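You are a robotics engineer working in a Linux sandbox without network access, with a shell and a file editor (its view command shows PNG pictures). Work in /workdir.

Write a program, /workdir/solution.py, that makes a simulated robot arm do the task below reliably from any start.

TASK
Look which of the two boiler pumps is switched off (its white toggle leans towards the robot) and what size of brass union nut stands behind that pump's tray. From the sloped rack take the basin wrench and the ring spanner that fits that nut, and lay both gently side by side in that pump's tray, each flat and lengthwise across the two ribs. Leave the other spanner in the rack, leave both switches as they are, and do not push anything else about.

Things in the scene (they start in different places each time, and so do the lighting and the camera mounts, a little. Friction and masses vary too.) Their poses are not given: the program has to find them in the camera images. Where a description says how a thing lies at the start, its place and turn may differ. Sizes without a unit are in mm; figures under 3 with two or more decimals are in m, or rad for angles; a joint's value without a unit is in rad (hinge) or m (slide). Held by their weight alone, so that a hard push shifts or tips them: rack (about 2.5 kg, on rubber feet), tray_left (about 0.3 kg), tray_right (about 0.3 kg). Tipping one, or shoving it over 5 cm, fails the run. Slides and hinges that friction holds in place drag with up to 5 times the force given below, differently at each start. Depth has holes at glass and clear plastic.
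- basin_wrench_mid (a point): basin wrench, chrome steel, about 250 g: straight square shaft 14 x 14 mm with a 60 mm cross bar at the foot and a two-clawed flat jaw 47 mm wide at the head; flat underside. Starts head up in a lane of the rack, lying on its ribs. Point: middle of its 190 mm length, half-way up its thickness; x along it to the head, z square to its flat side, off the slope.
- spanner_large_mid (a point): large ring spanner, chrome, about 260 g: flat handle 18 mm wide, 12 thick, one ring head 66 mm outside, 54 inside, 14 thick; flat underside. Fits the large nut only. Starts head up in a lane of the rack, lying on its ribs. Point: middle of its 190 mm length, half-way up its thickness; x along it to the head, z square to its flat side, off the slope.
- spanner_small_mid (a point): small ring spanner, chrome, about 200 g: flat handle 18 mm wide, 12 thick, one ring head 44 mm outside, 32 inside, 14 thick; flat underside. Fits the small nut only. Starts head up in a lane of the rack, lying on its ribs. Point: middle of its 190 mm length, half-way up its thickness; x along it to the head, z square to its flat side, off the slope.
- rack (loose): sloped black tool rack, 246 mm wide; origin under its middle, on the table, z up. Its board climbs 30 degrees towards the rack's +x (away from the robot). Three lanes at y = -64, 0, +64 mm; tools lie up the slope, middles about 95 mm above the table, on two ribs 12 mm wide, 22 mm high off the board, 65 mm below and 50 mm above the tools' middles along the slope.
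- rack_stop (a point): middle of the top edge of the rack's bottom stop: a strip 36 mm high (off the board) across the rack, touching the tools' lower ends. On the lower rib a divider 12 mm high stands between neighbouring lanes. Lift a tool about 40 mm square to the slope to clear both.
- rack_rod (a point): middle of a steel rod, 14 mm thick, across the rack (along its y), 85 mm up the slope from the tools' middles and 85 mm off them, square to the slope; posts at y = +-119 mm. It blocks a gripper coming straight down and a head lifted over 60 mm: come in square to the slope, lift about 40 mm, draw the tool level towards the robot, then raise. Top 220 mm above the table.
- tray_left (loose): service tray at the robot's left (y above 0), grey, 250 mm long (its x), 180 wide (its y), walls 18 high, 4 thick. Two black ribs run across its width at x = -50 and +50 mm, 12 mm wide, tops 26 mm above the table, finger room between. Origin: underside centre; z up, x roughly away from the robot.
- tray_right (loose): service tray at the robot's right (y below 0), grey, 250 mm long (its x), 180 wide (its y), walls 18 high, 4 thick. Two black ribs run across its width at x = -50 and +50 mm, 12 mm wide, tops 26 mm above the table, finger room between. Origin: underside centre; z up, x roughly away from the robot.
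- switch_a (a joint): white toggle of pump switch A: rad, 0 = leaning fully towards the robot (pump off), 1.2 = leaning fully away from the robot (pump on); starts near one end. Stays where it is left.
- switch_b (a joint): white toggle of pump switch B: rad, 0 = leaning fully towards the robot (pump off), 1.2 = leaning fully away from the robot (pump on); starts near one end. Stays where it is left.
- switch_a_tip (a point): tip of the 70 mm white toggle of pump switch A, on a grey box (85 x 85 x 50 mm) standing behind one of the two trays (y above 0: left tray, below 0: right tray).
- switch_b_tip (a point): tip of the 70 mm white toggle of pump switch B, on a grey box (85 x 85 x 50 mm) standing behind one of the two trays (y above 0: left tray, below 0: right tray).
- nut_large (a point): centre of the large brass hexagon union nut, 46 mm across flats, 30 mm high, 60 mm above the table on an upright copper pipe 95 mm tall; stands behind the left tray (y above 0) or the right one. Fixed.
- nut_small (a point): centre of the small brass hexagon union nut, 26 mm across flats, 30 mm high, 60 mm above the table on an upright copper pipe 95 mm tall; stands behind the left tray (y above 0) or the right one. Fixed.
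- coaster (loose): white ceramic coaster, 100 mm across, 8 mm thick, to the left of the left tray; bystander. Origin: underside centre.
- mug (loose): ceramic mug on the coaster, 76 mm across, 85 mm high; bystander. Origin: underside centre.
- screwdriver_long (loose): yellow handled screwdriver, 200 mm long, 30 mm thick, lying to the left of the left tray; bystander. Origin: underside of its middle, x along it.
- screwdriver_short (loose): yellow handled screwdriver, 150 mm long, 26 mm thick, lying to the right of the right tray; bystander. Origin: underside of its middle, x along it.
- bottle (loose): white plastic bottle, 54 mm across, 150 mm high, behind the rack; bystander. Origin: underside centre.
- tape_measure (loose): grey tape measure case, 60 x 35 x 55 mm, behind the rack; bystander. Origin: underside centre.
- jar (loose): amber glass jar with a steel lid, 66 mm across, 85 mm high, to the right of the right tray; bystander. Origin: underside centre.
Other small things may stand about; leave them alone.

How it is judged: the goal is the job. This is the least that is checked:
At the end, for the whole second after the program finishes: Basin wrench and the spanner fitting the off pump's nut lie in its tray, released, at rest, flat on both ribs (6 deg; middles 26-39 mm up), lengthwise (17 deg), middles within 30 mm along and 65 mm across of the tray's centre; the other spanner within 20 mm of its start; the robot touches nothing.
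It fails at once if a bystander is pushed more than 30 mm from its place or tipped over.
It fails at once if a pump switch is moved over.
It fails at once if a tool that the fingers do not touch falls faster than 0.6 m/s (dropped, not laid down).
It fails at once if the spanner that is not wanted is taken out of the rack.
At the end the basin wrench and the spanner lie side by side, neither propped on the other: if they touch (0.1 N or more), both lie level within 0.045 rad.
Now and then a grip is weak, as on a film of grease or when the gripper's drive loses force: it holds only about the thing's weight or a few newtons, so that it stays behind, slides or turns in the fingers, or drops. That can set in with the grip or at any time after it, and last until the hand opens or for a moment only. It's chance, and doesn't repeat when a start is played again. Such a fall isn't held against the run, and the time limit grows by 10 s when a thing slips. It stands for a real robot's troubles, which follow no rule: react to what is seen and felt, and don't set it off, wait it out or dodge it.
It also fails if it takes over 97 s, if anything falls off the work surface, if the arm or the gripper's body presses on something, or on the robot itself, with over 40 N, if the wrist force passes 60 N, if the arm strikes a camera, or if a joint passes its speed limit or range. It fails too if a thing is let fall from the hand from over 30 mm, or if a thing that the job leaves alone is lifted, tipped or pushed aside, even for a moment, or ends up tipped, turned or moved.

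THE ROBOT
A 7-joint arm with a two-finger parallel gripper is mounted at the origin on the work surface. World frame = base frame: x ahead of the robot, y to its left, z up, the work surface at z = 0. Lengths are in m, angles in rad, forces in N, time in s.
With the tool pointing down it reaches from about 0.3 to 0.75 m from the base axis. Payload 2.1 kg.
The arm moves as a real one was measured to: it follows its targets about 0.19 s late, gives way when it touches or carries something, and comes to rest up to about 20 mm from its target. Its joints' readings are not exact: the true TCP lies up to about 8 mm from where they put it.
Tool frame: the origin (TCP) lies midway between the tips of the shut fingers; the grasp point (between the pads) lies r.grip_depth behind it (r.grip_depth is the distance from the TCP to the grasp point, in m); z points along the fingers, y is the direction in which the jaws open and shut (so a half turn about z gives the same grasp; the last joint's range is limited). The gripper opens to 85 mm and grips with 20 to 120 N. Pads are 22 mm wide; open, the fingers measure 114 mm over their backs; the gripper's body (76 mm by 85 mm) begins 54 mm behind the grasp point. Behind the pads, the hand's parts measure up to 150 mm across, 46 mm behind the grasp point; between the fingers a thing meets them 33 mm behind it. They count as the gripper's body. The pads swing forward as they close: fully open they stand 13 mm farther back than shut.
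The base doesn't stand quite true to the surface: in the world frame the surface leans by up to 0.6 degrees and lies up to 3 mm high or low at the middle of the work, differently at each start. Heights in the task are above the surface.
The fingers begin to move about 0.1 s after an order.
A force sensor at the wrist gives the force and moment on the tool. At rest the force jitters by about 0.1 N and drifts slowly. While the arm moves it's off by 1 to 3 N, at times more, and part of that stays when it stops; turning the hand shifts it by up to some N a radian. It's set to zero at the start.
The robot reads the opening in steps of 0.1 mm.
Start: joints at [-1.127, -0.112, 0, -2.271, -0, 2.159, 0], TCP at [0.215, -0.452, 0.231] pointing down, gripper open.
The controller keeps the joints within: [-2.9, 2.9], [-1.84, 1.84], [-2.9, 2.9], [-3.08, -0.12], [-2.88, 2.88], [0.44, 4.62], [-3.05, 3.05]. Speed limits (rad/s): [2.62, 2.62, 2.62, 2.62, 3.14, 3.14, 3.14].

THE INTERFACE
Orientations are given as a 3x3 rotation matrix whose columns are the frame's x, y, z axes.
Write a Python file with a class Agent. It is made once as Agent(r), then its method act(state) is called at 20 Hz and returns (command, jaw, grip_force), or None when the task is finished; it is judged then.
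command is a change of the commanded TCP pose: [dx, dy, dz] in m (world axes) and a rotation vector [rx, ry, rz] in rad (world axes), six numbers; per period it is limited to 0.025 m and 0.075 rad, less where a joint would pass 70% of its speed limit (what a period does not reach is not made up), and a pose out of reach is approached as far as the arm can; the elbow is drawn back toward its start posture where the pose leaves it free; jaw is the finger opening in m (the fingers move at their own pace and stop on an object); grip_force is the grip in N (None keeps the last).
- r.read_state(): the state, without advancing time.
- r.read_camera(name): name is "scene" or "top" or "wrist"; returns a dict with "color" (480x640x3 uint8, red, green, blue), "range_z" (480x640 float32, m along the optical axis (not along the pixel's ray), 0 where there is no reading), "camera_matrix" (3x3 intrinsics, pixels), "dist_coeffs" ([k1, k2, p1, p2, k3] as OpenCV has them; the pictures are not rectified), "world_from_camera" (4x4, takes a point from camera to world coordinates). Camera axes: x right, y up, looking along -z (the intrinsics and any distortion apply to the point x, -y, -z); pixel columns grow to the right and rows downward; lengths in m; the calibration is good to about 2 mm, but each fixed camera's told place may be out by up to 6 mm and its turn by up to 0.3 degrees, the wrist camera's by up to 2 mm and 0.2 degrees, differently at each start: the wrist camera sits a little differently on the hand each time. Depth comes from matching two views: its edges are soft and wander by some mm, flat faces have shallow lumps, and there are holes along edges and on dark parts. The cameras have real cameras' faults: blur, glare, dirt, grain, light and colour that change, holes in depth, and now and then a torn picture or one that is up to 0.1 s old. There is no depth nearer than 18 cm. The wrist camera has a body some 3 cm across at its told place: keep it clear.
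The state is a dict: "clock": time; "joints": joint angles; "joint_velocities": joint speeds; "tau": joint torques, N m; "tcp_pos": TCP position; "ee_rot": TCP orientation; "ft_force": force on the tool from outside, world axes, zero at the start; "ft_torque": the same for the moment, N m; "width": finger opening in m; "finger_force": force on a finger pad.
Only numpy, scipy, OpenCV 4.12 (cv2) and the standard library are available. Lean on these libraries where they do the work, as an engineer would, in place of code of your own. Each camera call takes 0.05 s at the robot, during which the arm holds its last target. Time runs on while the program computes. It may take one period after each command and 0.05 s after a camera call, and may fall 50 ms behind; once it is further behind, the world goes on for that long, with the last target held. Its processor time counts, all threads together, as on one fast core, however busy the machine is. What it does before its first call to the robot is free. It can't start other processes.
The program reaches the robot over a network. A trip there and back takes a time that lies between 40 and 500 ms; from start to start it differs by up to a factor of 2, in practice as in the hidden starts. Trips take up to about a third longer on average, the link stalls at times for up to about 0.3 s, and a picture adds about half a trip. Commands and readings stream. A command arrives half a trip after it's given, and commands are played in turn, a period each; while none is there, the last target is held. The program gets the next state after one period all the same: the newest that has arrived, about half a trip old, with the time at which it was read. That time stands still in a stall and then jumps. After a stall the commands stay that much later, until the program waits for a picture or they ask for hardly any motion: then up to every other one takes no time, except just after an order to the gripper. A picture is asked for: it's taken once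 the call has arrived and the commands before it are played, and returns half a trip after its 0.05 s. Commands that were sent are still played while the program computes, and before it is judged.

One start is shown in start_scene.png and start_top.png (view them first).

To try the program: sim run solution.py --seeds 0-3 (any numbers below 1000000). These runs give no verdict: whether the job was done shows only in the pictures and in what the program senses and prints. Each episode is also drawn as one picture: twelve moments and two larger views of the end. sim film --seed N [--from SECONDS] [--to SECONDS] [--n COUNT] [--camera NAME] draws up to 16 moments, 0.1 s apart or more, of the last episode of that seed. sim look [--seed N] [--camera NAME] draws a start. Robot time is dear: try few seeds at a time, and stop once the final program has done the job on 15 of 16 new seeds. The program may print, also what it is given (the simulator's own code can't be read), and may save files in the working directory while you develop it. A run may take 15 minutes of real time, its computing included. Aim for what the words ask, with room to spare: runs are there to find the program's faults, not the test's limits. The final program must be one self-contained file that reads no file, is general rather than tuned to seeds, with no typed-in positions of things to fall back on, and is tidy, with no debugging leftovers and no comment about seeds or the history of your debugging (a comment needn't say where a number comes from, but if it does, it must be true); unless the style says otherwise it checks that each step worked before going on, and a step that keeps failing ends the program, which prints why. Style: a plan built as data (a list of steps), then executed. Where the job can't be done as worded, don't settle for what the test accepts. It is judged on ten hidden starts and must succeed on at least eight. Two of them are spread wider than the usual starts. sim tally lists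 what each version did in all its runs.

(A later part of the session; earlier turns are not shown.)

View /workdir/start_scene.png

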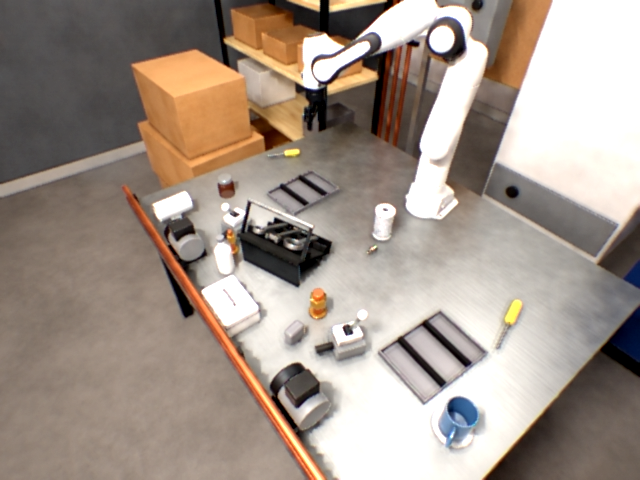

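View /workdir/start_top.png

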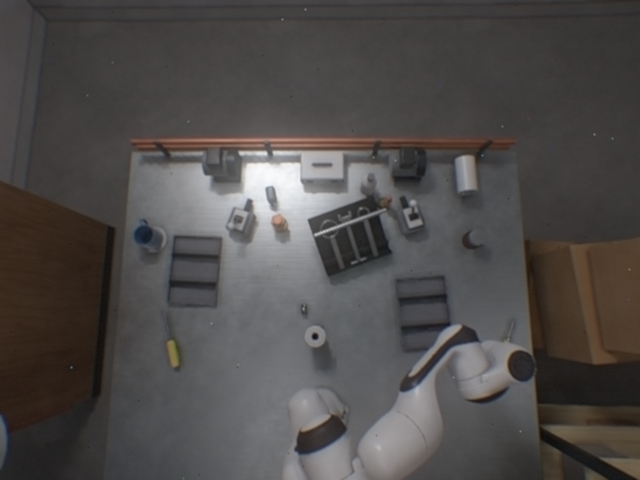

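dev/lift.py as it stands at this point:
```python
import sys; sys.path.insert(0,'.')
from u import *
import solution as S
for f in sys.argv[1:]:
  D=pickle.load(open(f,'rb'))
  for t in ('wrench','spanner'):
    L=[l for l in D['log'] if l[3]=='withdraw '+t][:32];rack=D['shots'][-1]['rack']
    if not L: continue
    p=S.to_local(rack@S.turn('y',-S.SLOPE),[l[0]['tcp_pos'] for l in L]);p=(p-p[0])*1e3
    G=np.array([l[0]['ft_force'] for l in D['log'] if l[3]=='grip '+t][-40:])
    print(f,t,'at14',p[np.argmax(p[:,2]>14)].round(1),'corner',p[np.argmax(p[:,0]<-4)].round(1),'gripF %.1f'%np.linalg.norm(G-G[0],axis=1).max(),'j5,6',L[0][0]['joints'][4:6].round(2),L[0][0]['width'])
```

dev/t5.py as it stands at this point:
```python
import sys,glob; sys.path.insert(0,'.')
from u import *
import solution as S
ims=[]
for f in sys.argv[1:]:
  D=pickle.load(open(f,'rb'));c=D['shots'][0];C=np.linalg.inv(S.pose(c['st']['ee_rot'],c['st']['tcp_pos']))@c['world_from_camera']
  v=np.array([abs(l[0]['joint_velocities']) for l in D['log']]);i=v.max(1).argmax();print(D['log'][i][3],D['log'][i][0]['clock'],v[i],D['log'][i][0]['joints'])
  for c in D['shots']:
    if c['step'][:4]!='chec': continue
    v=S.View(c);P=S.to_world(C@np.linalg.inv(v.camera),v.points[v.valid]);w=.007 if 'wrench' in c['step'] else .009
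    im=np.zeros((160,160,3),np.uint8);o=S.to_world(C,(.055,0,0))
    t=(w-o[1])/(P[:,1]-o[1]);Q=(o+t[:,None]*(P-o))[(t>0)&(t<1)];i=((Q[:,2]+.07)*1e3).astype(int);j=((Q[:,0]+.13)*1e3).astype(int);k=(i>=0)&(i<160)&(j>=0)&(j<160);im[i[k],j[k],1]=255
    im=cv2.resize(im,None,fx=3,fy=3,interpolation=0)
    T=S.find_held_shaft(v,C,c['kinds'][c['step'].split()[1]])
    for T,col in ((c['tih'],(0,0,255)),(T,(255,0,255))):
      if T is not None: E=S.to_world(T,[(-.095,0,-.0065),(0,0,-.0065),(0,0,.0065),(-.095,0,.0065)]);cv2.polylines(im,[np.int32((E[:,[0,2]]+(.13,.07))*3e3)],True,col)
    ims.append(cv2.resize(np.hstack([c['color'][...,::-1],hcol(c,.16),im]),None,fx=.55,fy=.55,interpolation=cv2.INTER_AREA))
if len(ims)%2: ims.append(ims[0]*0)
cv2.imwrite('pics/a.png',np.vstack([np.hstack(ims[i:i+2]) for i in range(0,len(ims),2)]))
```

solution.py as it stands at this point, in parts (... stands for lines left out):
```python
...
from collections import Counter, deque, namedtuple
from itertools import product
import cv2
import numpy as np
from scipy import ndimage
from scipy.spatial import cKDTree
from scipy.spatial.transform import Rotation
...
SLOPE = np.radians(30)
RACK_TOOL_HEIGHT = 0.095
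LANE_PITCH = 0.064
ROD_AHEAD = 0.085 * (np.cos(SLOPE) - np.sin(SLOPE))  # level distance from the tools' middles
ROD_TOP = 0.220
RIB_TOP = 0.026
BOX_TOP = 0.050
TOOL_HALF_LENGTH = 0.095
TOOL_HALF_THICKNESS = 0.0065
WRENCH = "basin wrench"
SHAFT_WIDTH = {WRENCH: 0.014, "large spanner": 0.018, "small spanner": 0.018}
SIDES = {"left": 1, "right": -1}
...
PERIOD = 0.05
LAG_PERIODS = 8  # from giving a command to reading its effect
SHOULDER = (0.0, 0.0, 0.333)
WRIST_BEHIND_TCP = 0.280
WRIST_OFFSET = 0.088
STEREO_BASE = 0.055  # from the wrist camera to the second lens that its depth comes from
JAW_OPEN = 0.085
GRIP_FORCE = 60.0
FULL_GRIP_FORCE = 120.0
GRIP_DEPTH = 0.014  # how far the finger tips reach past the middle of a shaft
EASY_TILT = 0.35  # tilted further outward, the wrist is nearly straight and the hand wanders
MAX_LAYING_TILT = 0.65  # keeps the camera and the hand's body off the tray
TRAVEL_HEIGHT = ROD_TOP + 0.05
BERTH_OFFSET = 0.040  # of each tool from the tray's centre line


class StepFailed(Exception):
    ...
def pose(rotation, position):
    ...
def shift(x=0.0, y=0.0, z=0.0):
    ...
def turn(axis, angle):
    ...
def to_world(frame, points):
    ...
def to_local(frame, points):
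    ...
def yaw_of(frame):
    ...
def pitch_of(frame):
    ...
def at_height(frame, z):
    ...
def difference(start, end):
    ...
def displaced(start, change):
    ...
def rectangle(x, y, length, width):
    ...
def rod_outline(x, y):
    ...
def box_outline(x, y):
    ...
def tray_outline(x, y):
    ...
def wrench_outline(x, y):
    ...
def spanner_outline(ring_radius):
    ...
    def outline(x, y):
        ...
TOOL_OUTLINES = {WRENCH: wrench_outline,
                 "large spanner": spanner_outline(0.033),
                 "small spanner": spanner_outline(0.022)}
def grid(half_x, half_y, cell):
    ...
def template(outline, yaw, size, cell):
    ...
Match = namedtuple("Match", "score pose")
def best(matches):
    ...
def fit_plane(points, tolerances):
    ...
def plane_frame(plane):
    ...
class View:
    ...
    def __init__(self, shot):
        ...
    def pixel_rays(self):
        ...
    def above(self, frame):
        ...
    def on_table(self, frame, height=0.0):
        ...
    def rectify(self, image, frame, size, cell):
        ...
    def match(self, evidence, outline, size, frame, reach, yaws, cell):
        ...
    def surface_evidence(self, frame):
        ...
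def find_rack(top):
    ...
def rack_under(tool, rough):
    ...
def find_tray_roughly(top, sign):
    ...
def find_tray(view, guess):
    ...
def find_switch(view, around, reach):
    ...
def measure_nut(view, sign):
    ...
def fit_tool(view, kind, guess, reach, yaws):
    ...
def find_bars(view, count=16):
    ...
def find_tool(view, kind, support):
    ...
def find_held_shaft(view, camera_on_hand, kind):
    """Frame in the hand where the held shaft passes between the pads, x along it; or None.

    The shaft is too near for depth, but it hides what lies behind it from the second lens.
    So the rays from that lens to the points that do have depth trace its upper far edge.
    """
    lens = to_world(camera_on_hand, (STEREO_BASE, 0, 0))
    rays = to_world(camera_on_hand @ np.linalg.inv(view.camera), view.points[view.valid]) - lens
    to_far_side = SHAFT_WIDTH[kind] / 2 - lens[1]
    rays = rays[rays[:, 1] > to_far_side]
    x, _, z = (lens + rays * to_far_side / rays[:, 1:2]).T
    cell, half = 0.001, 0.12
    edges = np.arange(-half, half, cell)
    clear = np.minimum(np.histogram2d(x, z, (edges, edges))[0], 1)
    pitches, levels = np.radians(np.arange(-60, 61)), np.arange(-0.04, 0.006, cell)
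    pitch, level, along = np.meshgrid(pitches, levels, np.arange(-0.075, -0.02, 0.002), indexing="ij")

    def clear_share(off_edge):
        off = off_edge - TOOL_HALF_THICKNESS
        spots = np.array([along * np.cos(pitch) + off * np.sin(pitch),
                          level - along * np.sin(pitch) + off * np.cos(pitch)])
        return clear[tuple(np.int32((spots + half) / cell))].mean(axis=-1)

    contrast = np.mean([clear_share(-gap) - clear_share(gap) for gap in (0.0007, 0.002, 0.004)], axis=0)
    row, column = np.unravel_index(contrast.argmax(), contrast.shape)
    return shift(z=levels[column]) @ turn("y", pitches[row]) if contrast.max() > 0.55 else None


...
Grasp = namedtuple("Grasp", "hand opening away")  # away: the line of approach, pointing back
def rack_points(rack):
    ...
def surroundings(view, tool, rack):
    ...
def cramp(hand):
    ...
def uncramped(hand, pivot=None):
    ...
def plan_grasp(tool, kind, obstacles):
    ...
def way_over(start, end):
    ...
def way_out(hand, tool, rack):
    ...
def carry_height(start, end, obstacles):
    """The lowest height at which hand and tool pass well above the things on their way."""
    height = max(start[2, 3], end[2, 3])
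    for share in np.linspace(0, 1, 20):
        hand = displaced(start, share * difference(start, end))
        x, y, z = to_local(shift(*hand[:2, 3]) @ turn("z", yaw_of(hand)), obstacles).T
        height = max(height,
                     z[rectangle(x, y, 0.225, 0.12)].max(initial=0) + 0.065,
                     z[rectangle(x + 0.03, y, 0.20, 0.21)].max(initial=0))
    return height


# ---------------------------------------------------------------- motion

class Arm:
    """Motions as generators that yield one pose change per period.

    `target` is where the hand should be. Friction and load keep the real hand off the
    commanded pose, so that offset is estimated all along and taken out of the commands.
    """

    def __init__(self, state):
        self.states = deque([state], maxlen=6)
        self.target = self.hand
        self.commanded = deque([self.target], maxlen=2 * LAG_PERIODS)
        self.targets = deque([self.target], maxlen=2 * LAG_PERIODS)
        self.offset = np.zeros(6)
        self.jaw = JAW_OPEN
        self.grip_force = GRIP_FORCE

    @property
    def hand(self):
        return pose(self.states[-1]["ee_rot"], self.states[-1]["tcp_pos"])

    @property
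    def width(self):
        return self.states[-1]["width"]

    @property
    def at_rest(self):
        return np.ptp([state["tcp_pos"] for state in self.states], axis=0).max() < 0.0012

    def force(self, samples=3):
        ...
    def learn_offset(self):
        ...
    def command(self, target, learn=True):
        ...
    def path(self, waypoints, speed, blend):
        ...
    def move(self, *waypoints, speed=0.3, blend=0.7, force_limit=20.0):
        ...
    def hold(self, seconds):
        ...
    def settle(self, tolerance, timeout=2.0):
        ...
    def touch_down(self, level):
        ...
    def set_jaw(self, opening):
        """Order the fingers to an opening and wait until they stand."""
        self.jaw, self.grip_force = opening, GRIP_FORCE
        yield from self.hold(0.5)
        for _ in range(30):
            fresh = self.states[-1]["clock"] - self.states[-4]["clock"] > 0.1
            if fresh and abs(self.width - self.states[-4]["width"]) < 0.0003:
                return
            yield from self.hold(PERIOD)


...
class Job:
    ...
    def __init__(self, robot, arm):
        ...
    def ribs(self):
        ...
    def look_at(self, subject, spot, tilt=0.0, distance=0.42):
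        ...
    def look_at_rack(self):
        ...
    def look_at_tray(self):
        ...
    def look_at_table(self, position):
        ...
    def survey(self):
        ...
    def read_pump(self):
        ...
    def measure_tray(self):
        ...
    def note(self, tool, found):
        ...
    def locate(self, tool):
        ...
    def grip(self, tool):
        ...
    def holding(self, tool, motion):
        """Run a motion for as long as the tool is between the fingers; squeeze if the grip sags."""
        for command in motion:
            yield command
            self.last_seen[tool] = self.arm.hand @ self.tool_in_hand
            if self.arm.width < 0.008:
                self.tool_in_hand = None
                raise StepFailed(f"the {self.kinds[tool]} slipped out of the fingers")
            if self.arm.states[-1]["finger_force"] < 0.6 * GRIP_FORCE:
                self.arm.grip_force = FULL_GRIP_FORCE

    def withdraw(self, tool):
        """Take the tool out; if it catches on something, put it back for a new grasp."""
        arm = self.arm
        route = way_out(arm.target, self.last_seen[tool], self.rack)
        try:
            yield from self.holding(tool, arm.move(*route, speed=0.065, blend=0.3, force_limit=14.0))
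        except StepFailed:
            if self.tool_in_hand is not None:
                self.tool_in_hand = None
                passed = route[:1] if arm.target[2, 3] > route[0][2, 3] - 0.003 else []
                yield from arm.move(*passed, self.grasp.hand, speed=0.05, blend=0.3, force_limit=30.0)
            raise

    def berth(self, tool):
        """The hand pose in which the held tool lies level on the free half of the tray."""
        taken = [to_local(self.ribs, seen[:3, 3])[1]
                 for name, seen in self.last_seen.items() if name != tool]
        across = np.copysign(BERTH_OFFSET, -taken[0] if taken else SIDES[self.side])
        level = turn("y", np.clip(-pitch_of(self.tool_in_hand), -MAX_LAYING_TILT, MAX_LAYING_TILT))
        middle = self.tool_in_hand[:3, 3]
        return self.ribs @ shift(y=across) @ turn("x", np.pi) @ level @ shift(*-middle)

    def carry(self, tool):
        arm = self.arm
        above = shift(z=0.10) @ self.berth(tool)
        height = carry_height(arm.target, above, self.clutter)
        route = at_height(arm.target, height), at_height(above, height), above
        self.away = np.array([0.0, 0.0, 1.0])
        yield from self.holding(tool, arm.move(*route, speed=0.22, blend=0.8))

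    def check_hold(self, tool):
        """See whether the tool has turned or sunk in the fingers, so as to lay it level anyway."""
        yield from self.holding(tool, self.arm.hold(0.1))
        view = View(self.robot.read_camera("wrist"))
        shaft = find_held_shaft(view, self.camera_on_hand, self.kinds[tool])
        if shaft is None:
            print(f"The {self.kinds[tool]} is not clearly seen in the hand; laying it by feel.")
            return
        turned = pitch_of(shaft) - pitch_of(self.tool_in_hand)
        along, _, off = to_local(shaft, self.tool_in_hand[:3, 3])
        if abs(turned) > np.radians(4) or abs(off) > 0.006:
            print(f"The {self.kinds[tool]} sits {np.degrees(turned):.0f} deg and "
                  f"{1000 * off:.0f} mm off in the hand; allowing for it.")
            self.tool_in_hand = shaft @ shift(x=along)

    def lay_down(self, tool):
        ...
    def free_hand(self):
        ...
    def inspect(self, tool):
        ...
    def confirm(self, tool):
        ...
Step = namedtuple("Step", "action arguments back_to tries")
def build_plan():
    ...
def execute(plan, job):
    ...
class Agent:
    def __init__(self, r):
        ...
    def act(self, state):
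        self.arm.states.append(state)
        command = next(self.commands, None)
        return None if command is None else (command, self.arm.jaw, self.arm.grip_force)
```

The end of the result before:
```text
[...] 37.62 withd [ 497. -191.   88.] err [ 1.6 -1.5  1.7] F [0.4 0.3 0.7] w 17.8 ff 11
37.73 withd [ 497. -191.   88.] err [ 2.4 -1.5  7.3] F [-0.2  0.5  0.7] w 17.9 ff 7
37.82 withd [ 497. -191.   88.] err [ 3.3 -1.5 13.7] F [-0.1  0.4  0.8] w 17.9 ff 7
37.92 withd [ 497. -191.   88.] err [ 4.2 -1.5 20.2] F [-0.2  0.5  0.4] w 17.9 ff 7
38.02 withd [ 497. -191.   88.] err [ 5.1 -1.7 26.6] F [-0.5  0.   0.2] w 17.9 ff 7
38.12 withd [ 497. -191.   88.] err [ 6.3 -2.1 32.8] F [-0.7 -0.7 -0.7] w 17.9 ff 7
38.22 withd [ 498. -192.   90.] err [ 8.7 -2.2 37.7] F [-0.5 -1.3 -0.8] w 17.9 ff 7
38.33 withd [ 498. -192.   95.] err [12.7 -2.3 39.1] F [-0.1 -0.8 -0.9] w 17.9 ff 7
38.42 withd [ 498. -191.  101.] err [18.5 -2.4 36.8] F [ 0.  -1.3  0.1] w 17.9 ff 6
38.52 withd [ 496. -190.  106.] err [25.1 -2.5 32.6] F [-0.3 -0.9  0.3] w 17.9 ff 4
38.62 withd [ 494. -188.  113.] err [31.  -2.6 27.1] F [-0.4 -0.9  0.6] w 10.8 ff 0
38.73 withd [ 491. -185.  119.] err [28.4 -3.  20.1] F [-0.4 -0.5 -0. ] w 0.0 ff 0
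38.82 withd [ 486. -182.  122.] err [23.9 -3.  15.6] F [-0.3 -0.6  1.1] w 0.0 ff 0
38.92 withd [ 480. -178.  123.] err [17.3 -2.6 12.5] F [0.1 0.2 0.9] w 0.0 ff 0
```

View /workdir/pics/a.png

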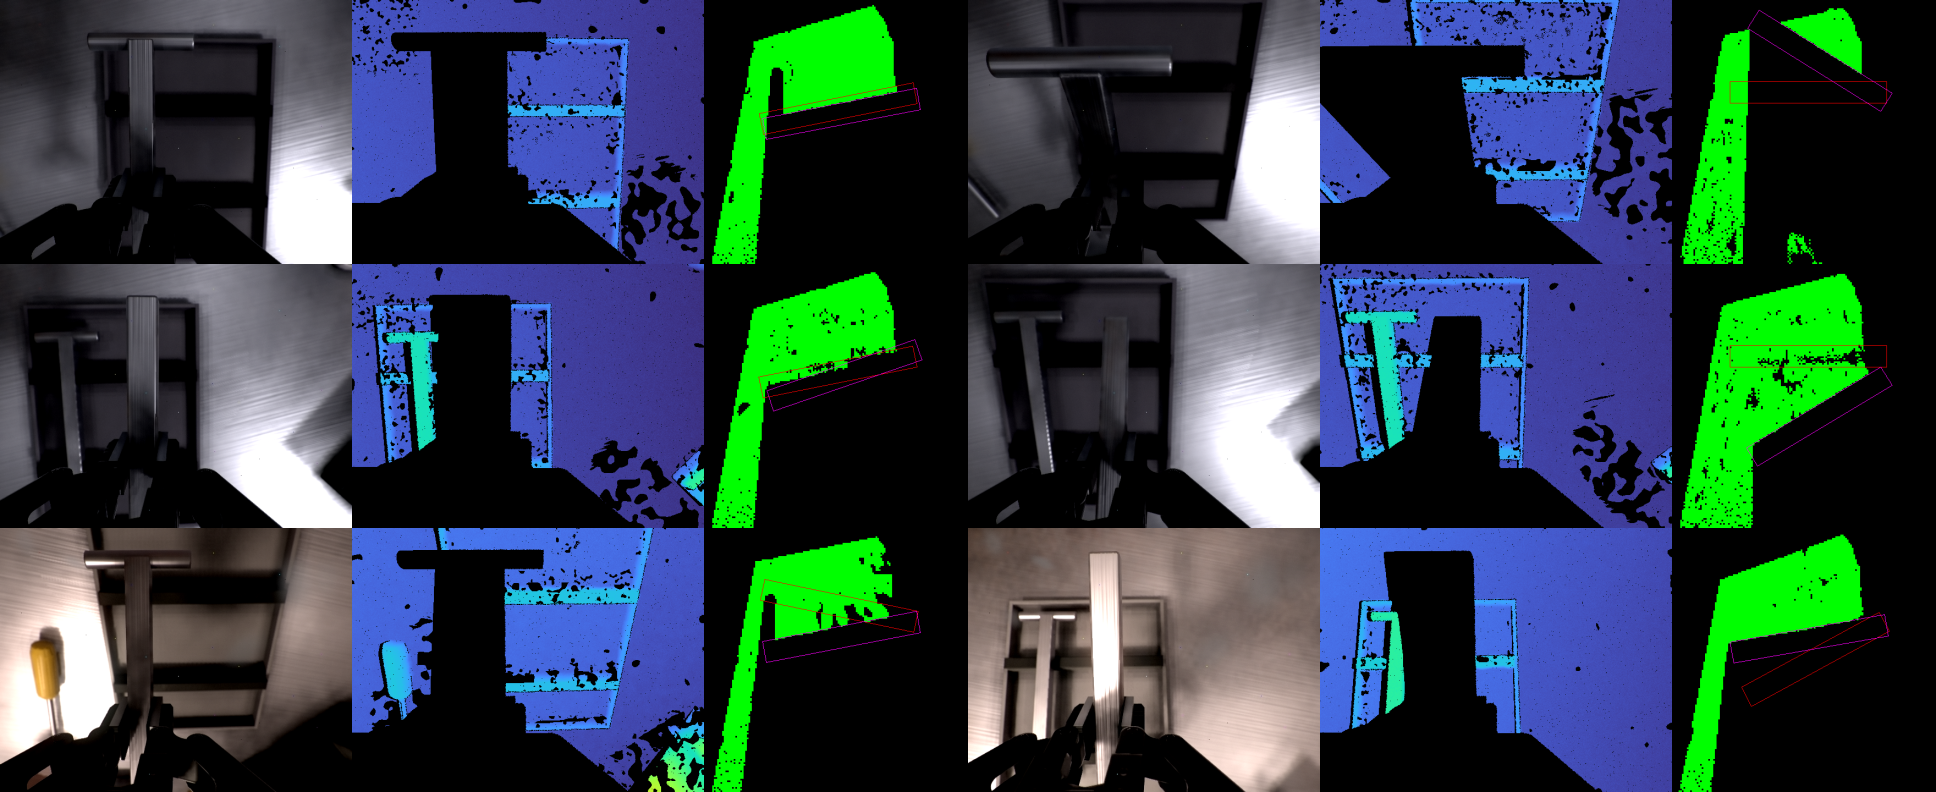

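```bash
cd /workdir; python3 - <<'E'
s=open('solution.py').read()
def rep(a,b):
    global s
    assert s.count(a)==1,a
    s=s.replace(a,b)
rep("FULL_GRIP_FORCE = 120.0\n","")
rep("        self.grip_force = GRIP_FORCE\n","")
rep("self.jaw, self.grip_force = opening, GRIP_FORCE","self.jaw = opening")
rep("self.arm.jaw, self.arm.grip_force)","self.arm.jaw, GRIP_FORCE)")
rep("; squeeze if the grip sags.",".")
rep('''            if self.arm.states[-1]["finger_force"] < 0.6 * GRIP_FORCE:
                self.arm.grip_force = FULL_GRIP_FORCE
''','')
rep('''    @property
    def at_rest''','''    @property
    def grip_is_weak(self):
        return self.states[-1]["finger_force"] < GRIP_FORCE / 2

    @property
    def at_rest''')
a=s.index("    def withdraw");b=s.index("    def berth")
s=s[:a]+'''    def withdraw(self, tool):
        """Take the tool out; put it back if it catches, or if the grip weakens while lifting."""
        arm = self.arm
        route = way_out(arm.target, self.last_seen[tool], self.rack)
        lifting = True
        try:
            for command in self.holding(tool, arm.move(*route, speed=0.065, blend=0.3, force_limit=14.0)):
                yield command
                lifting = arm.target[2, 3] < route[0][2, 3] - 0.003
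                if lifting and arm.grip_is_weak:
                    raise StepFailed("the grip has gone weak")
        except StepFailed:
            if self.tool_in_hand is not None:
                yield from self.put_back(tool, [] if lifting else route[:1])
            raise

    def put_back(self, tool, via):
        try:
            back = self.arm.move(*via, self.grasp.hand, speed=0.05, blend=0.3, force_limit=30.0)
            yield from self.holding(tool, back)
            yield from self.arm.hold(0.15)
        finally:
            self.tool_in_hand = None

'''+s[b:]
rep('''    return shift(z=levels[column]) @ turn("y", pitches[row]) if contrast.max() > 0.55 else None''','''    return Match(contrast.max(), shift(z=levels[column]) @ turn("y", pitches[row]))''')
rep("Frame in the hand where the held shaft passes between the pads, x along it; or None.","Match of the held shaft in the hand's frame: origin between the pads, x along it.")
rep('''        shaft = find_held_shaft(view, self.camera_on_hand, self.kinds[tool])
        if shaft is None:''','''        score, shaft = find_held_shaft(view, self.camera_on_hand, self.kinds[tool])
        if score < 0.55:''')
rep('''        if abs(turned) > np.radians(4) or abs(off) > 0.006:''','''        doubt = 1 if score > 0.85 else 3  # holes in the depth fray the edge
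        if abs(turned) > doubt * np.radians(4) or abs(off) > doubt * 0.006:''')
open('solution.py','w').write(s)
t=open('dev/t5.py').read().replace("T=S.find_held_shaft(v,C,c['kinds'][c['step'].split()[1]])","sc,T=S.find_held_shaft(v,C,c['kinds'][c['step'].split()[1]]);print('  %.2f %.1f'%(sc,np.degrees(S.pitch_of(T)-S.pitch_of(c['tih']))))")
open('dev/t5.py','w').write(t)
E
python3 dev/t5.py data/r_312940.pkl data/r_321721.pkl; sed -i "/if n in('withdraw',)/d" dev/x1.py; cat solution.py dev/tail.py dev/x1.py > dbg.py; sim run dbg.py --seeds 11,13,18,23; awk 'length>110{print FILENAME":"FNR": "length}' solution.py
```

```text
carry wrench 37.9917 [0.2421 0.0988 0.0809 0.009  2.2048 0.353  1.9635] [-0.5064  0.0106 -0.1778 -2.6073  0.7161  2.9068 -1.1401]
  0.99 -0.3
  0.93 -32.0
  0.71 7.7
  0.95 31.0
locate wrench 7.6333 [0.1619 0.3845 0.5961 0.4089 0.0511 0.4342 1.3508] [-0.7109 -0.4837  0.3206 -2.5283  0.156   2.3591 -0.1295]
  0.65 22.8
  0.93 -18.6
seed 11: ran (55.84 s, 0.88 s of it while the program computed)
  peaks (forces smoothed over 0.04 s; joint_speed as a share of its limit): {'wrist_N': 10.47, 'joint_speed': 0.29}
  printed:
    The left pump is off; its nut takes the large spanner.
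    30.0 wrench [ 0.0045  0.04   -0.    ] [0.9998 0.0175 0.0074]
    51.4 spanner [ 0.0081 -0.0401 -0.0012] [ 0.9986 -0.0523  0.0098]
    other moved [-0.0004  0.0006 -0.0005  0.0021  0.0008 -0.0013]
    Both tools lie in the tray.
    data/r_303140.pkl j4min -2.78 j6max 3.07 |j7| 1.01
seed 13: ran (58.01 s, 0.86 s of it while the program computed)
  peaks (forces smoothed over 0.04 s; joint_speed as a share of its limit): {'wrist_N': 7.05, 'joint_speed': 0.33}
  printed:
    The right pump is off; its nut takes the large spanner.
    30.9 wrench [ 0.     -0.042   0.0001] [0.9998 0.0175 0.0063]
    The large spanner sits -1 deg and -6 mm off in the hand; allowing for it.
    53.6 spanner [ 0.002   0.0355 -0.0014] [ 0.9996 -0.0262  0.0068]
    other moved [-0.      0.0005  0.     -0.0088 -0.0025 -0.0053]
    Both tools lie in the tray.
    data/r_345590.pkl j4min -2.64 j6max 2.99 |j7| 0.70
seed 18: ran (56.55 s, 1.09 s of it while the program computed)
  peaks (forces smoothed over 0.04 s; joint_speed as a share of its limit): {'wrist_N': 5.39, 'joint_speed': 0.45}
  printed:
    The right pump is off; its nut takes the large spanner.
    30.0 wrench [-0.0055 -0.04   -0.    ] [ 0.9994 -0.0349  0.0056]
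    52.0 spanner [-0.0079  0.0379 -0.0014] [ 1.     -0.      0.0084]
    other moved [-0.0005 -0.0005 -0.0004 -0.0144  0.0108 -0.0083]
    Both tools lie in the tray.
    data/r_309965.pkl j4min -2.58 j6max 2.85 |j7| 1.22
seed 23: ran (57.54 s, 0.87 s of it while the program computed)
  peaks (forces smoothed over 0.04 s; joint_speed as a share of its limit): {'wrist_N': 6.09, 'joint_speed': 0.34}
  printed:
    The right pump is off; its nut takes the large spanner.
    28.6 wrench [ 0.     -0.0434  0.0001] [1.     0.0087 0.0018]
    53.0 spanner [-0.004   0.0325 -0.0013] [ 0.9996 -0.0262  0.0073]
    other moved [-0.0002  0.0006 -0.0003 -0.007  -0.0007 -0.0041]
    Both tools lie in the tray.
    data/r_319498.pkl j4min -2.46 j6max 2.91 |j7| 0.62
seed 11 drawn, picture: /workdir/pics/film_52_11.png
seed 13 drawn, picture: /workdir/pics/film_52_13.png
seed 18 drawn, picture: /workdir/pics/film_52_18.png
seed 23 drawn, picture: /workdir/pics/film_52_23.png
4 run
```

```bash
cd /workdir; sed -i 's/doubt \* 0.006/doubt * 0.008/' solution.py; python3 dev/t5.py $(ls -t data/r_*|head -4); sed -n '1,50p;/^def find_rack/,/^class Job/p;/^# ---.* the plan/,$p' solution.py; python3 dev/lift.py $(ls -t data/r_*|head -4)
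```

```text
measure_tray 5.75 [0.3036 0.2824 0.1364 0.2059 0.1035 0.4219 1.0221] [-0.5127  0.2802  0.1322 -1.6376 -0.0213  2.0432 -0.2808]
  0.99 -0.4
  0.87 -1.3
confirm spanner 53.375 [0.0157 0.184  0.7053 0.215  0.0019 0.383  1.4267] [-0.4654 -0.4709  0.2925 -2.5091  0.0557  2.3421  0.1328]
  1.00 -0.9
  0.96 -0.1
measure_tray 6.1917 [0.3298 0.4262 0.0951 0.3921 0.0175 0.254  0.9018] [ 0.1554  0.0273  0.2899 -1.9876 -0.038   2.1603  0.2917]
  0.99 -1.3
  0.95 0.6
measure_tray 5.1917 [0.3125 0.2011 0.1174 0.0667 0.097  0.4989 0.8872] [-0.5712  0.3537  0.1214 -1.5246 -0.0369  1.9999 -0.207 ]
  0.95 0.5
  0.71 0.6
"""Lay the basin wrench and the fitting ring spanner in the tray of the pump that is off.

The top camera gives the rough layout; whatever is decided on or touched is measured
again with the wrist camera. The job is the list of steps in build_plan(). Every step
checks its result and names the step to go back to if it fails.

Poses are 4x4 matrices in the world frame. Units: m, rad, N, s.
"""
from collections import Counter, deque, namedtuple
from itertools import product

import cv2
import numpy as np
from scipy import ndimage
from scipy.spatial import cKDTree
from scipy.spatial.transform import Rotation

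cv2.setNumThreads(1)

# The things.
SLOPE = np.radians(30)
RACK_TOOL_HEIGHT = 0.095
LANE_PITCH = 0.064
ROD_AHEAD = 0.085 * (np.cos(SLOPE) - np.sin(SLOPE))  # level distance from the tools' middles
ROD_TOP = 0.220
RIB_TOP = 0.026
BOX_TOP = 0.050
TOOL_HALF_LENGTH = 0.095
TOOL_HALF_THICKNESS = 0.0065
WRENCH = "basin wrench"
SHAFT_WIDTH = {WRENCH: 0.014, "large spanner": 0.018, "small spanner": 0.018}
SIDES = {"left": 1, "right": -1}

# The robot.
PERIOD = 0.05
LAG_PERIODS = 8  # from giving a command to reading its effect
SHOULDER = (0.0, 0.0, 0.333)
WRIST_BEHIND_TCP = 0.280
WRIST_OFFSET = 0.088
STEREO_BASE = 0.055  # from the wrist camera to the second lens that its depth comes from
JAW_OPEN = 0.085
GRIP_FORCE = 60.0
GRIP_DEPTH = 0.014  # how far the finger tips reach past the middle of a shaft
EASY_TILT = 0.35  # tilted further outward, the wrist is nearly straight and the hand wanders
MAX_LAYING_TILT = 0.65  # keeps the camera and the hand's body off the tray
TRAVEL_HEIGHT = ROD_TOP + 0.05
BERTH_OFFSET = 0.040  # of each tool from the tray's centre line


class StepFailed(Exception):
def find_rack(top):
    """Level frame on the table under the tools' middles, found by the rod."""
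    evidence = np.select([abs(top.height - ROD_TOP + 0.01) < 0.03, top.height < 0.18], [1, -1])
    rod = top.match(evidence, rod_outline, (0.13, 0.15), top.table @ shift(0.6, 0, ROD_TOP - 0.004),
                    (0.25, 0.35), np.radians(np.arange(-50, 51, 2)), 0.004)
    if rod.score < 0.3:
        raise StepFailed("the rack is not to be seen")
    return top.on_table(rod.pose) @ shift(x=-ROD_AHEAD)


def rack_under(tool, rough):
    """The rack's frame, corrected by a close measurement of a tool that lies in its lane."""
    x, y, z = to_local(rough, tool[:3, 3])
    return rough @ shift(x, y - LANE_PITCH * round(y / LANE_PITCH), z - RACK_TOOL_HEIGHT)


def find_tray_roughly(top, sign):
    """From afar, ribs and walls show as low, dark ridges."""
    dark = cv2.morphologyEx(np.log(np.float32(top.gray) + 10), cv2.MORPH_BLACKHAT, np.ones((9, 9)))
    raised = np.nan_to_num(np.clip(top.height / 0.015, 0, 1))
    tall = cv2.dilate(np.uint8(top.height > 0.045), np.ones((7, 7))) > 0
    evidence = np.where(tall, 0, raised + np.clip(dark / 0.4, 0, 1))
    tray = top.match(evidence, tray_outline, (0.18, 0.18), top.table @ shift(0.45, sign * 0.4, 0.02),
                     (0.25, 0.3), np.radians(np.arange(-40, 41, 4)), 0.004)
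    if tray.score < 0.12:
        raise StepFailed("a tray is not to be seen")
    return top.on_table(tray.pose)


def find_tray(view, guess):
    frame = view.on_table(guess, RIB_TOP - 0.005)
    evidence = view.surface_evidence(frame)
    tray = view.match(evidence, tray_outline, (0.16, 0.14), frame,
                      (0.12, 0.06), np.radians(np.arange(-12, 13, 3)), 0.004)
    tray = view.match(evidence, tray_outline, (0.15, 0.12), tray.pose,
                      (0.01, 0.01), np.radians(np.arange(-3, 4)), 0.002)
    if tray.score < 0.4:
        raise StepFailed("the tray is not where it was expected")
    return view.on_table(tray.pose)


def find_switch(view, around, reach):
    """The switch box near a frame, and how far its knob leans away from the robot (or None)."""
    height = view.height
    evidence = np.select([height < 0.03, height < 0.065, height < 0.1], [-1.0, 1.0, 0.5])
    box = view.match(evidence, box_outline, (0.08, 0.08), view.on_table(around, BOX_TOP),
                     reach, np.radians(np.arange(-45, 45, 6)), 0.003)
    if box.score < 0.35:
        raise StepFailed("a switch box is not to be seen")
    knob = to_local(box.pose, view.points[(height > 0.108) & (height < 0.16)])
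    knob = knob[rectangle(knob[:, 0], knob[:, 1], 0.13, 0.05)]
    lean = float(np.median(knob[:, 0])) if len(knob) >= 5 else 0.0
    return box.pose, lean if abs(lean) > 0.015 else None


def measure_nut(view, sign):
    """Width of the brass nut on its short upright pipe, on one side of the table."""
    red, _, blue = np.moveaxis(np.float32(cv2.blur(view.color, (3, 3))), -1, 0)
    warmth = (red - blue) / (red + blue + 20)
    warmth -= np.median(warmth[abs(view.height) < 0.005])
    brassy = (warmth > 0.1) & (view.height > 0.04) & (sign * view.points[..., 1] > 0)
    labels, _ = ndimage.label(cv2.dilate(np.uint8(brassy), np.ones((5, 5))))
    nuts = []
    for label, window in enumerate(ndimage.find_objects(labels), 1):
        part = brassy[window] & (labels[window] == label)
        points, height = view.points[window][part][:, :2], view.height[window][part]
        pipe_top, nut = points[abs(height - 0.095) < 0.006], points[abs(height - 0.062) < 0.017]
        if len(pipe_top) < 40 or len(nut) < 100:
            continue
        compact = np.linalg.norm(pipe_top - np.median(pipe_top, axis=0), axis=1) < 0.025
        if compact.mean() > 0.8:
            axis, _ = cv2.minEnclosingCircle(np.float32(pipe_top[compact]))
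            nuts.append((len(points), 2 * np.percentile(np.linalg.norm(nut - axis, axis=1), 80)))
    if not nuts:
        raise StepFailed("the nut is not to be seen")
    return max(nuts)[1]


def fit_tool(view, kind, guess, reach, yaws):
    """Pose of a tool lying near a guess; None unless it fits clearly better than other tools."""
    outline = TOOL_OUTLINES[kind]
    face = guess @ shift(z=TOOL_HALF_THICKNESS)
    face = view.match(view.surface_evidence(face), outline, (0.12, 0.07), face, reach, yaws, 0.002).pose
    local = to_local(face, view.points[::2, ::2].reshape(-1, 3))
    local = local[abs(local[:, 2]) < 0.009]
    local = local[outline(local[:, 0], local[:, 1])]
    if len(local) < 100:
        return None
    face = face @ plane_frame(fit_plane(local, (0.006, 0.004, 0.003)))
    evidence = view.surface_evidence(face)
    fits = {name: view.match(evidence, shape, (0.11, 0.05), face, (0.025, 0.005),
                             np.radians(np.arange(-2, 2.1, 0.5)), 0.0015)
            for name, shape in TOOL_OUTLINES.items()}
    fit = fits.pop(kind)
    if fit.score < max(0.6, best(fits.values()).score + 0.09):
        return None
    return fit.pose @ shift(z=-TOOL_HALF_THICKNESS)


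def find_bars(view, count=16):
    """Frames along the narrow, straight ridges in a view, x along the ridge and z upward."""
    height = np.float32(np.nan_to_num(view.height, nan=0.0))
    height = np.where(view.valid, height, cv2.morphologyEx(height, cv2.MORPH_CLOSE, np.ones((15, 15))))
    ridge = cv2.morphologyEx(height, cv2.MORPH_TOPHAT, np.ones((37, 37))) > 0.007
    ridge = cv2.erode(np.uint8(ridge), np.ones((5, 5))) > 0
    points = view.points[::3, ::3][(ridge & view.valid)[::3, ::3]]
    random = np.random.default_rng(0)
    for _ in range(count):
        if len(points) < 60:
            return
        tree = cKDTree(points)
        lines = []
        for seed in points[random.choice(len(points), 40)]:
            patch = points[tree.query_ball_point(seed, 0.03)]
            for _ in range(2):
                if len(patch) < 10:
                    break
                along, centre = cv2.fitLine(np.float32(patch), cv2.DIST_L2, 0, 0.01, 0.01).reshape(2, 3)
                run = (points - centre) @ along
                off = np.linalg.norm(points - centre - run[:, None] * along, axis=1)
                members = (off < 0.008) & (abs(run) < 0.09)
                patch = points[members]
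            else:
                lines.append((members, along, centre))
        if not lines:
            return
        members, along, centre = max(lines, key=lambda line: line[0].sum())
        points = points[~members]
        if members.sum() >= 50 and abs(along[2]) < 0.8:
            yield (shift(*centre) @ turn("z", np.arctan2(along[1], along[0]))
                   @ turn("y", -np.arcsin(along[2])) @ shift(z=-TOOL_HALF_THICKNESS))


def find_tool(view, kind, support):
    """Pose of a tool: lengthwise on the support if it lies so, else anywhere in view; or None."""
    found = fit_tool(view, kind, support, (0.03, 0.10), np.radians(np.arange(-9, 10, 3)))
    if found is None:
        either_way = np.radians([-3, 0, 3, 177, 180, 183])
        for bar in find_bars(view):
            found = fit_tool(view, kind, bar, (0.07, 0.008), either_way)
            if found is not None:
                break
    return found


def find_held_shaft(view, camera_on_hand, kind):
    """Match of the held shaft in the hand's frame: origin between the pads, x along it.

    The shaft is too near for depth, but it hides what lies behind it from the second lens.
    So the rays from that lens to the points that do have depth trace its upper far edge.
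    """
    lens = to_world(camera_on_hand, (STEREO_BASE, 0, 0))
    rays = to_world(camera_on_hand @ np.linalg.inv(view.camera), view.points[view.valid]) - lens
    to_far_side = SHAFT_WIDTH[kind] / 2 - lens[1]
    rays = rays[rays[:, 1] > to_far_side]
    x, _, z = (lens + rays * to_far_side / rays[:, 1:2]).T
    cell, half = 0.001, 0.12
    edges = np.arange(-half, half, cell)
    clear = np.minimum(np.histogram2d(x, z, (edges, edges))[0], 1)
    pitches, levels = np.radians(np.arange(-60, 61)), np.arange(-0.04, 0.006, cell)
    pitch, level, along = np.meshgrid(pitches, levels, np.arange(-0.075, -0.02, 0.002), indexing="ij")

    def clear_share(off_edge):
        off = off_edge - TOOL_HALF_THICKNESS
        spots = np.array([along * np.cos(pitch) + off * np.sin(pitch),
                          level - along * np.sin(pitch) + off * np.cos(pitch)])
        return clear[tuple(np.int32((spots + half) / cell))].mean(axis=-1)

    contrast = np.mean([clear_share(-gap) - clear_share(gap) for gap in (0.0007, 0.002, 0.004)], axis=0)
    row, column = np.unravel_index(contrast.argmax(), contrast.shape)
    return Match(contrast.max(), shift(z=levels[column]) @ turn("y", pitches[row]))


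# ---------------------------------------------------------------- grasp and path planning

Grasp = namedtuple("Grasp", "hand opening away")  # away: the line of approach, pointing back


def rack_points(rack):
    """Tops of the rod, stop, ribs and dividers, which depth may miss on the black rack."""
    across = np.linspace(-0.124, 0.124, 125)
    dividers = across[abs(abs(across) - LANE_PITCH / 2) < 0.004]
    strips = [(0.085, 0.085, across), (-0.099, 0.007, across), (-0.065, -0.007, across),
              (0.050, -0.007, across), (-0.065, 0.005, dividers)]
    points = [(x + edge, y, z) for x, z, ys in strips for y in ys for edge in (-0.005, 0.005)]
    return to_world(rack @ shift(z=RACK_TOOL_HEIGHT) @ turn("y", -SLOPE), points)


def surroundings(view, tool, rack):
    """Points the hand must keep off at a tool: all that is seen, the table under it, the rack."""
    x, y = grid(0.06, 0.05, 0.005).reshape(2, -1)
    table = to_world(view.on_table(tool), np.c_[x, y, np.zeros_like(x)])
    return np.vstack([view.points[::2, ::2][view.valid[::2, ::2]], table, rack_points(rack)])


def cramp(hand):
    """How much nearer to the shoulder the wrist comes than the elbow's range comfortably allows."""
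    flange = to_world(hand, (0, 0, -WRIST_BEHIND_TCP))
    outward = np.cross(hand[:3, 2], (-flange[1], flange[0], 0))
    wrist = flange - WRIST_OFFSET * outward / np.linalg.norm(outward)
    return max(0.25 - np.linalg.norm(wrist - SHOULDER), 0)


def uncramped(hand, pivot=None):
    """The hand swung about a pivot (its tips by default) just until the elbow has room."""
    axis = pose(hand[:3, :3], (hand if pivot is None else pivot)[:3, 3])
    swung = (axis @ turn("y", -angle) @ np.linalg.inv(axis) @ hand for angle in np.arange(0, 0.5, 0.03))
    return min(swung, key=cramp)


def plan_grasp(tool, kind, obstacles):
    """A deep grasp on the shaft, near the tool's middle, for which hand and arm have room."""
    if tool[:2, 0] @ tool[:2, 3] < 0:
        tool = tool @ turn("z", np.pi)  # keeps the camera on the robot's side
    upright = shift(*tool[:3, 3]) @ turn("z", yaw_of(tool)) @ turn("y", -np.arcsin(tool[2, 0]))
    local = to_local(upright, obstacles)
    obstacles = obstacles[(np.linalg.norm(local, axis=1) < 0.08)
                          | (rectangle(local[:, 0], local[:, 1], 0.4, 0.17) & (local[:, 2] > 0.015))]
    places = (0, -0.01, 0.01, -0.02, 0.02, -0.03, 0.03, -0.04)
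    options = []
    for along, lean, opening in product(places, (0, 0.2, -0.2, -0.4), (0.05, 0.034)):
        hand = upright @ shift(x=along) @ turn("y", -lean) @ turn("x", np.pi)
        x, y, z = to_local(hand, obstacles).T
        beside = rectangle(x, y, 0.032, opening + 0.03) & (abs(y) > SHAFT_WIDTH[kind] / 2 + 0.007)
        room = np.sort(z[beside])[4] if beside.sum() > 4 else np.inf
        depth = min(GRIP_DEPTH, room - 0.003)
        at_body = rectangle(x, y, 0.10, 0.16) & (z < depth - 0.055)
        at_camera = rectangle(x + 0.08, y, 0.07, 0.12) & (z < depth - 0.11)
        if depth <= 0 or (at_body | at_camera).sum() > 4:
            continue
        away = upright[:3, 2] if lean < 0 else -hand[:3, 2]
        overtilt = max(np.arcsin(hand[2, 0]) - EASY_TILT, 0)
        cost = (abs(along) + 0.05 * abs(lean) + 0.12 * overtilt + 2 * cramp(shift(*0.06 * away) @ hand)
                - 3.5 * depth - 0.3 * opening)
        options.append((cost, Grasp(hand @ shift(z=depth), opening, away)))
    if not options:
        raise StepFailed(f"the hand has no room to grasp the {kind}")
    return min(options, key=lambda option: option[0])[1]


def way_over(start, end):
    """Poses that take the empty hand from start to end above everything on the table."""
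    return [uncramped(at_height(hand, max(hand[2, 3], TRAVEL_HEIGHT))) for hand in (start, end)] + [end]


def way_out(hand, tool, rack):
    """Hand poses that free a tool: in the rack, off the slope and level out from under the rod."""
    ends = to_local(rack, to_world(tool, [(-TOOL_HALF_LENGTH, 0, 0), (TOOL_HALF_LENGTH, 0, 0)]))
    x, y, _ = ends[ends[:, 0].argmax()]
    if not rectangle(x, y, 0.26, 0.30):
        return [shift(z=0.05) @ hand]
    lift = (rack @ turn("y", -SLOPE))[:3, :3] @ (0.002, 0, 0.048)
    draw = -rack[:3, 0] * max(x - ROD_AHEAD + 0.03, 0)
    lifted = shift(*lift) @ hand
    # Easing the tilt on the way keeps the elbow from folding up to its limit.
    ease = turn("y", -np.arcsin(hand[2, 0]) / 2)
    return [lifted, shift(*draw) @ lifted @ ease]


def carry_height(start, end, obstacles):
    """The lowest height at which hand and tool pass well above the things on their way."""
    height = max(start[2, 3], end[2, 3])
    for share in np.linspace(0, 1, 20):
        hand = displaced(start, share * difference(start, end))
        x, y, z = to_local(shift(*hand[:2, 3]) @ turn("z", yaw_of(hand)), obstacles).T
        height = max(height,
                     z[rectangle(x, y, 0.225, 0.12)].max(initial=0) + 0.065,
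                     z[rectangle(x + 0.03, y, 0.20, 0.21)].max(initial=0))
    return height


# ---------------------------------------------------------------- motion

class Arm:
    """Motions as generators that yield one pose change per period.

    `target` is where the hand should be. Friction and load keep the real hand off the
    commanded pose, so that offset is estimated all along and taken out of the commands.
    """

    def __init__(self, state):
        self.states = deque([state], maxlen=6)
        self.target = self.hand
        self.commanded = deque([self.target], maxlen=2 * LAG_PERIODS)
        self.targets = deque([self.target], maxlen=2 * LAG_PERIODS)
        self.offset = np.zeros(6)
        self.jaw = JAW_OPEN

    @property
    def hand(self):
        return pose(self.states[-1]["ee_rot"], self.states[-1]["tcp_pos"])

    @property
    def width(self):
        return self.states[-1]["width"]

    @property
    def grip_is_weak(self):
        return self.states[-1]["finger_force"] < GRIP_FORCE / 2

    @property
    def at_rest(self):
        return np.ptp([state["tcp_pos"] for state in self.states], axis=0).max() < 0.0012

    def force(self, samples=3):
        return np.mean([state["ft_force"] for state in self.states][-samples:], axis=0)

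    def learn_offset(self):
        """Only in slow motion, and only across it, where the lag does not confuse the estimate."""
        travel = difference(self.targets[0], self.targets[-1])
        length, angle = np.linalg.norm(travel.reshape(2, 3), axis=1)
        if len(self.commanded) < LAG_PERIODS or length > 0.06 or angle > 0.05:
            return
        error = difference(self.commanded[-LAG_PERIODS], self.hand) - self.offset
        if length > 0.015:
            error[:3] -= travel[:3] * (travel[:3] @ error[:3]) / length ** 2
        limit = np.repeat([0.06, 0.25], 3)
        self.offset = np.clip(self.offset + 0.12 * error, -limit, limit)

    def command(self, target, learn=True):
        if learn:
            self.learn_offset()
        self.target = target
        self.targets.append(target)
        self.commanded.append(displaced(target, -self.offset))
        return difference(self.commanded[-2], self.commanded[-1])

    def path(self, waypoints, speed, blend):
        """Targets, one per period, along straight legs with ramps and corners of `blend` seconds."""
        knots = np.array([difference(self.target, point) for point in (self.target, *waypoints)])
        legs = np.linalg.norm(np.diff(knots, axis=0).reshape(-1, 2, 3), axis=2)
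        times = np.r_[0, np.cumsum((legs / (speed, 0.8)).max(axis=1) + 1e-6)]
        clock = np.arange(-blend, times[-1] + blend + PERIOD, PERIOD)
        window = np.hanning(round(blend / PERIOD) + 2)[1:-1]
        smooth = [np.convolve(np.interp(clock, times, axis), window / window.sum(), "valid")
                  for axis in knots.T]
        return [displaced(self.target, change) for change in np.transpose(smooth)[2:]]

    def move(self, *waypoints, speed=0.3, blend=0.7, force_limit=20.0):
        """Follow the waypoints; on a knock, go back a little and fail."""
        before = self.force()
        for target in self.path(waypoints, speed, blend):
            if np.linalg.norm(self.force() - before) > force_limit:
                yield from self.move(self.targets[0], blend=0.2, force_limit=np.inf)
                raise StepFailed("the hand met something on its way")
            yield self.command(target)

    def hold(self, seconds):
        for _ in range(round(seconds / PERIOD)):
            yield self.command(self.target, learn=False)

    def settle(self, tolerance, timeout=2.0):
        """Wait until the hand rests within a tolerance of its target."""
        for period in range(round(timeout / PERIOD)):
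            miss = np.linalg.norm(self.hand[:3, 3] - self.target[:3, 3])
            if period >= LAG_PERIODS / 2 and miss < tolerance and self.at_rest:
                return
            yield self.command(self.target, learn=miss > tolerance / 2)
        if miss > tolerance + 0.005:
            raise StepFailed(f"the hand stays {1000 * miss:.0f} mm from its target")

    def touch_down(self, level):
        """Sink slowly until the load is borne, which is expected with the hand at a level.

        A touch well above that level may be one end of the tool only, and must be firmer to count.
        """
        before = self.force(6)[2]
        for target in self.path([at_height(self.target, level - 0.025)], 0.018, 0.2):
            early = self.hand[2, 3] > level + 0.007
            if self.force()[2] - before > (12.0 if early else 3.0):
                break
            yield self.command(target, learn=False)
        rest = self.hand[2, 3]
        for target in self.path([at_height(self.target, rest - 0.005)], 0.1, 0.1):
            yield self.command(target, learn=False)  # stop pressing before the fingers open
        if rest > level + 0.015:
            raise StepFailed("the tool does not come down on the ribs")

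    def set_jaw(self, opening):
        """Order the fingers to an opening and wait until they stand."""
        self.jaw = opening
        yield from self.hold(0.5)
        for _ in range(30):
            fresh = self.states[-1]["clock"] - self.states[-4]["clock"] > 0.1
            if fresh and abs(self.width - self.states[-4]["width"]) < 0.0003:
                return
            yield from self.hold(PERIOD)


# ---------------------------------------------------------------- the steps

class Job:
# ---------------------------------------------------------------- the plan

Step = namedtuple("Step", "action arguments back_to tries")


def build_plan():
    """Each step: a method of Job, its arguments, the step to resume at if it fails, its tries."""
    plan = [Step(Job.survey, (), Job.survey, 4),
            Step(Job.read_pump, (), Job.read_pump, 4),
            Step(Job.measure_tray, (), Job.measure_tray, 3)]
    for tool in ("wrench", "spanner"):
        plan += [Step(Job.locate, (tool,), Job.locate, 3),
                 Step(Job.grip, (tool,), Job.locate, 3),
                 Step(Job.withdraw, (tool,), Job.locate, 4),
                 Step(Job.carry, (tool,), Job.locate, 3),
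                 Step(Job.check_hold, (tool,), Job.locate, 3),
                 Step(Job.lay_down, (tool,), Job.locate, 3),
                 Step(Job.inspect, (tool,), Job.locate, 3)]
    return plan + [Step(Job.confirm, ("wrench",), Job.locate, 3)]


def execute(plan, job):
    """Run the steps in turn, skipping those for a tool that already lies well."""
    index_of = {(step.action, step.arguments): index for index, step in enumerate(plan)}
    failures = Counter()
    index = 0
    while index < len(plan):
        step = plan[index]
        try:
            if not any(tool in job.laid for tool in step.arguments):
                yield from step.action(job, *step.arguments)
            index += 1
        except StepFailed as reason:
            failures[index] += 1
            name = " ".join((step.action.__name__, *step.arguments))
            print(f"Step '{name}' failed ({failures[index]} of {step.tries}): {reason}.")
            if failures[index] >= step.tries:
                print("Giving up: the job is not done.")
                return
            if job.tool_in_hand is None:
                yield from job.free_hand()
                index = index_of[step.back_to, step.arguments]
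            else:  # never let go of a tool in the air
                index = index_of[Job.carry, step.arguments]
    print("Both tools lie in the tray.")


class Agent:
    def __init__(self, r):
        self.arm = Arm(r.read_state())
        self.commands = execute(build_plan(), Job(r, self.arm))

    def act(self, state):
        self.arm.states.append(state)
        command = next(self.commands, None)
        return None if command is None else (command, self.arm.jaw, GRIP_FORCE)
data/r_345590.pkl wrench at14 [ 5.6 -2.4 16.4] corner [-6.2 -2.7 39.1] gripF 6.0 j5,6 [0.   2.99] 0.012625
data/r_345590.pkl spanner at14 [ 3.8 -4.6 15.4] corner [0. 0. 0.] gripF 5.7 j5,6 [0.29 2.94] 0.016625
data/r_309965.pkl wrench at14 [-0.9  7.1 16.2] corner [-4.2  3.4 34.6] gripF 2.2 j5,6 [-0.62  2.77] 0.012625
data/r_309965.pkl spanner at14 [ 0.3  6.5 15.5] corner [-4.4  1.5 36.1] gripF 3.9 j5,6 [-0.68  2.85] 0.016625
data/r_303140.pkl wrench at14 [ 3.4 -2.1 16.4] corner [-4.9 -0.3 37.5] gripF 9.4 j5,6 [0.47 3.03] 0.012875000000000001
data/r_303140.pkl spanner at14 [ 5.1 -0.9 17.1] corner [-9.8  0.  41.1] gripF 10.9 j5,6 [0.25 3.07] 0.016875
data/r_319498.pkl wrench at14 [ 6.9  1.4 14.5] corner [-4.5 -0.8 37.2] gripF 5.7 j5,6 [-0.12  2.91] 0.012625
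data/r_319498.pkl spanner at14 [ 4.4  0.1 15.2] corner [-5.1 -3.1 35.4] gripF 7.5 j5,6 [-0.28  2.87] 0.01675
```

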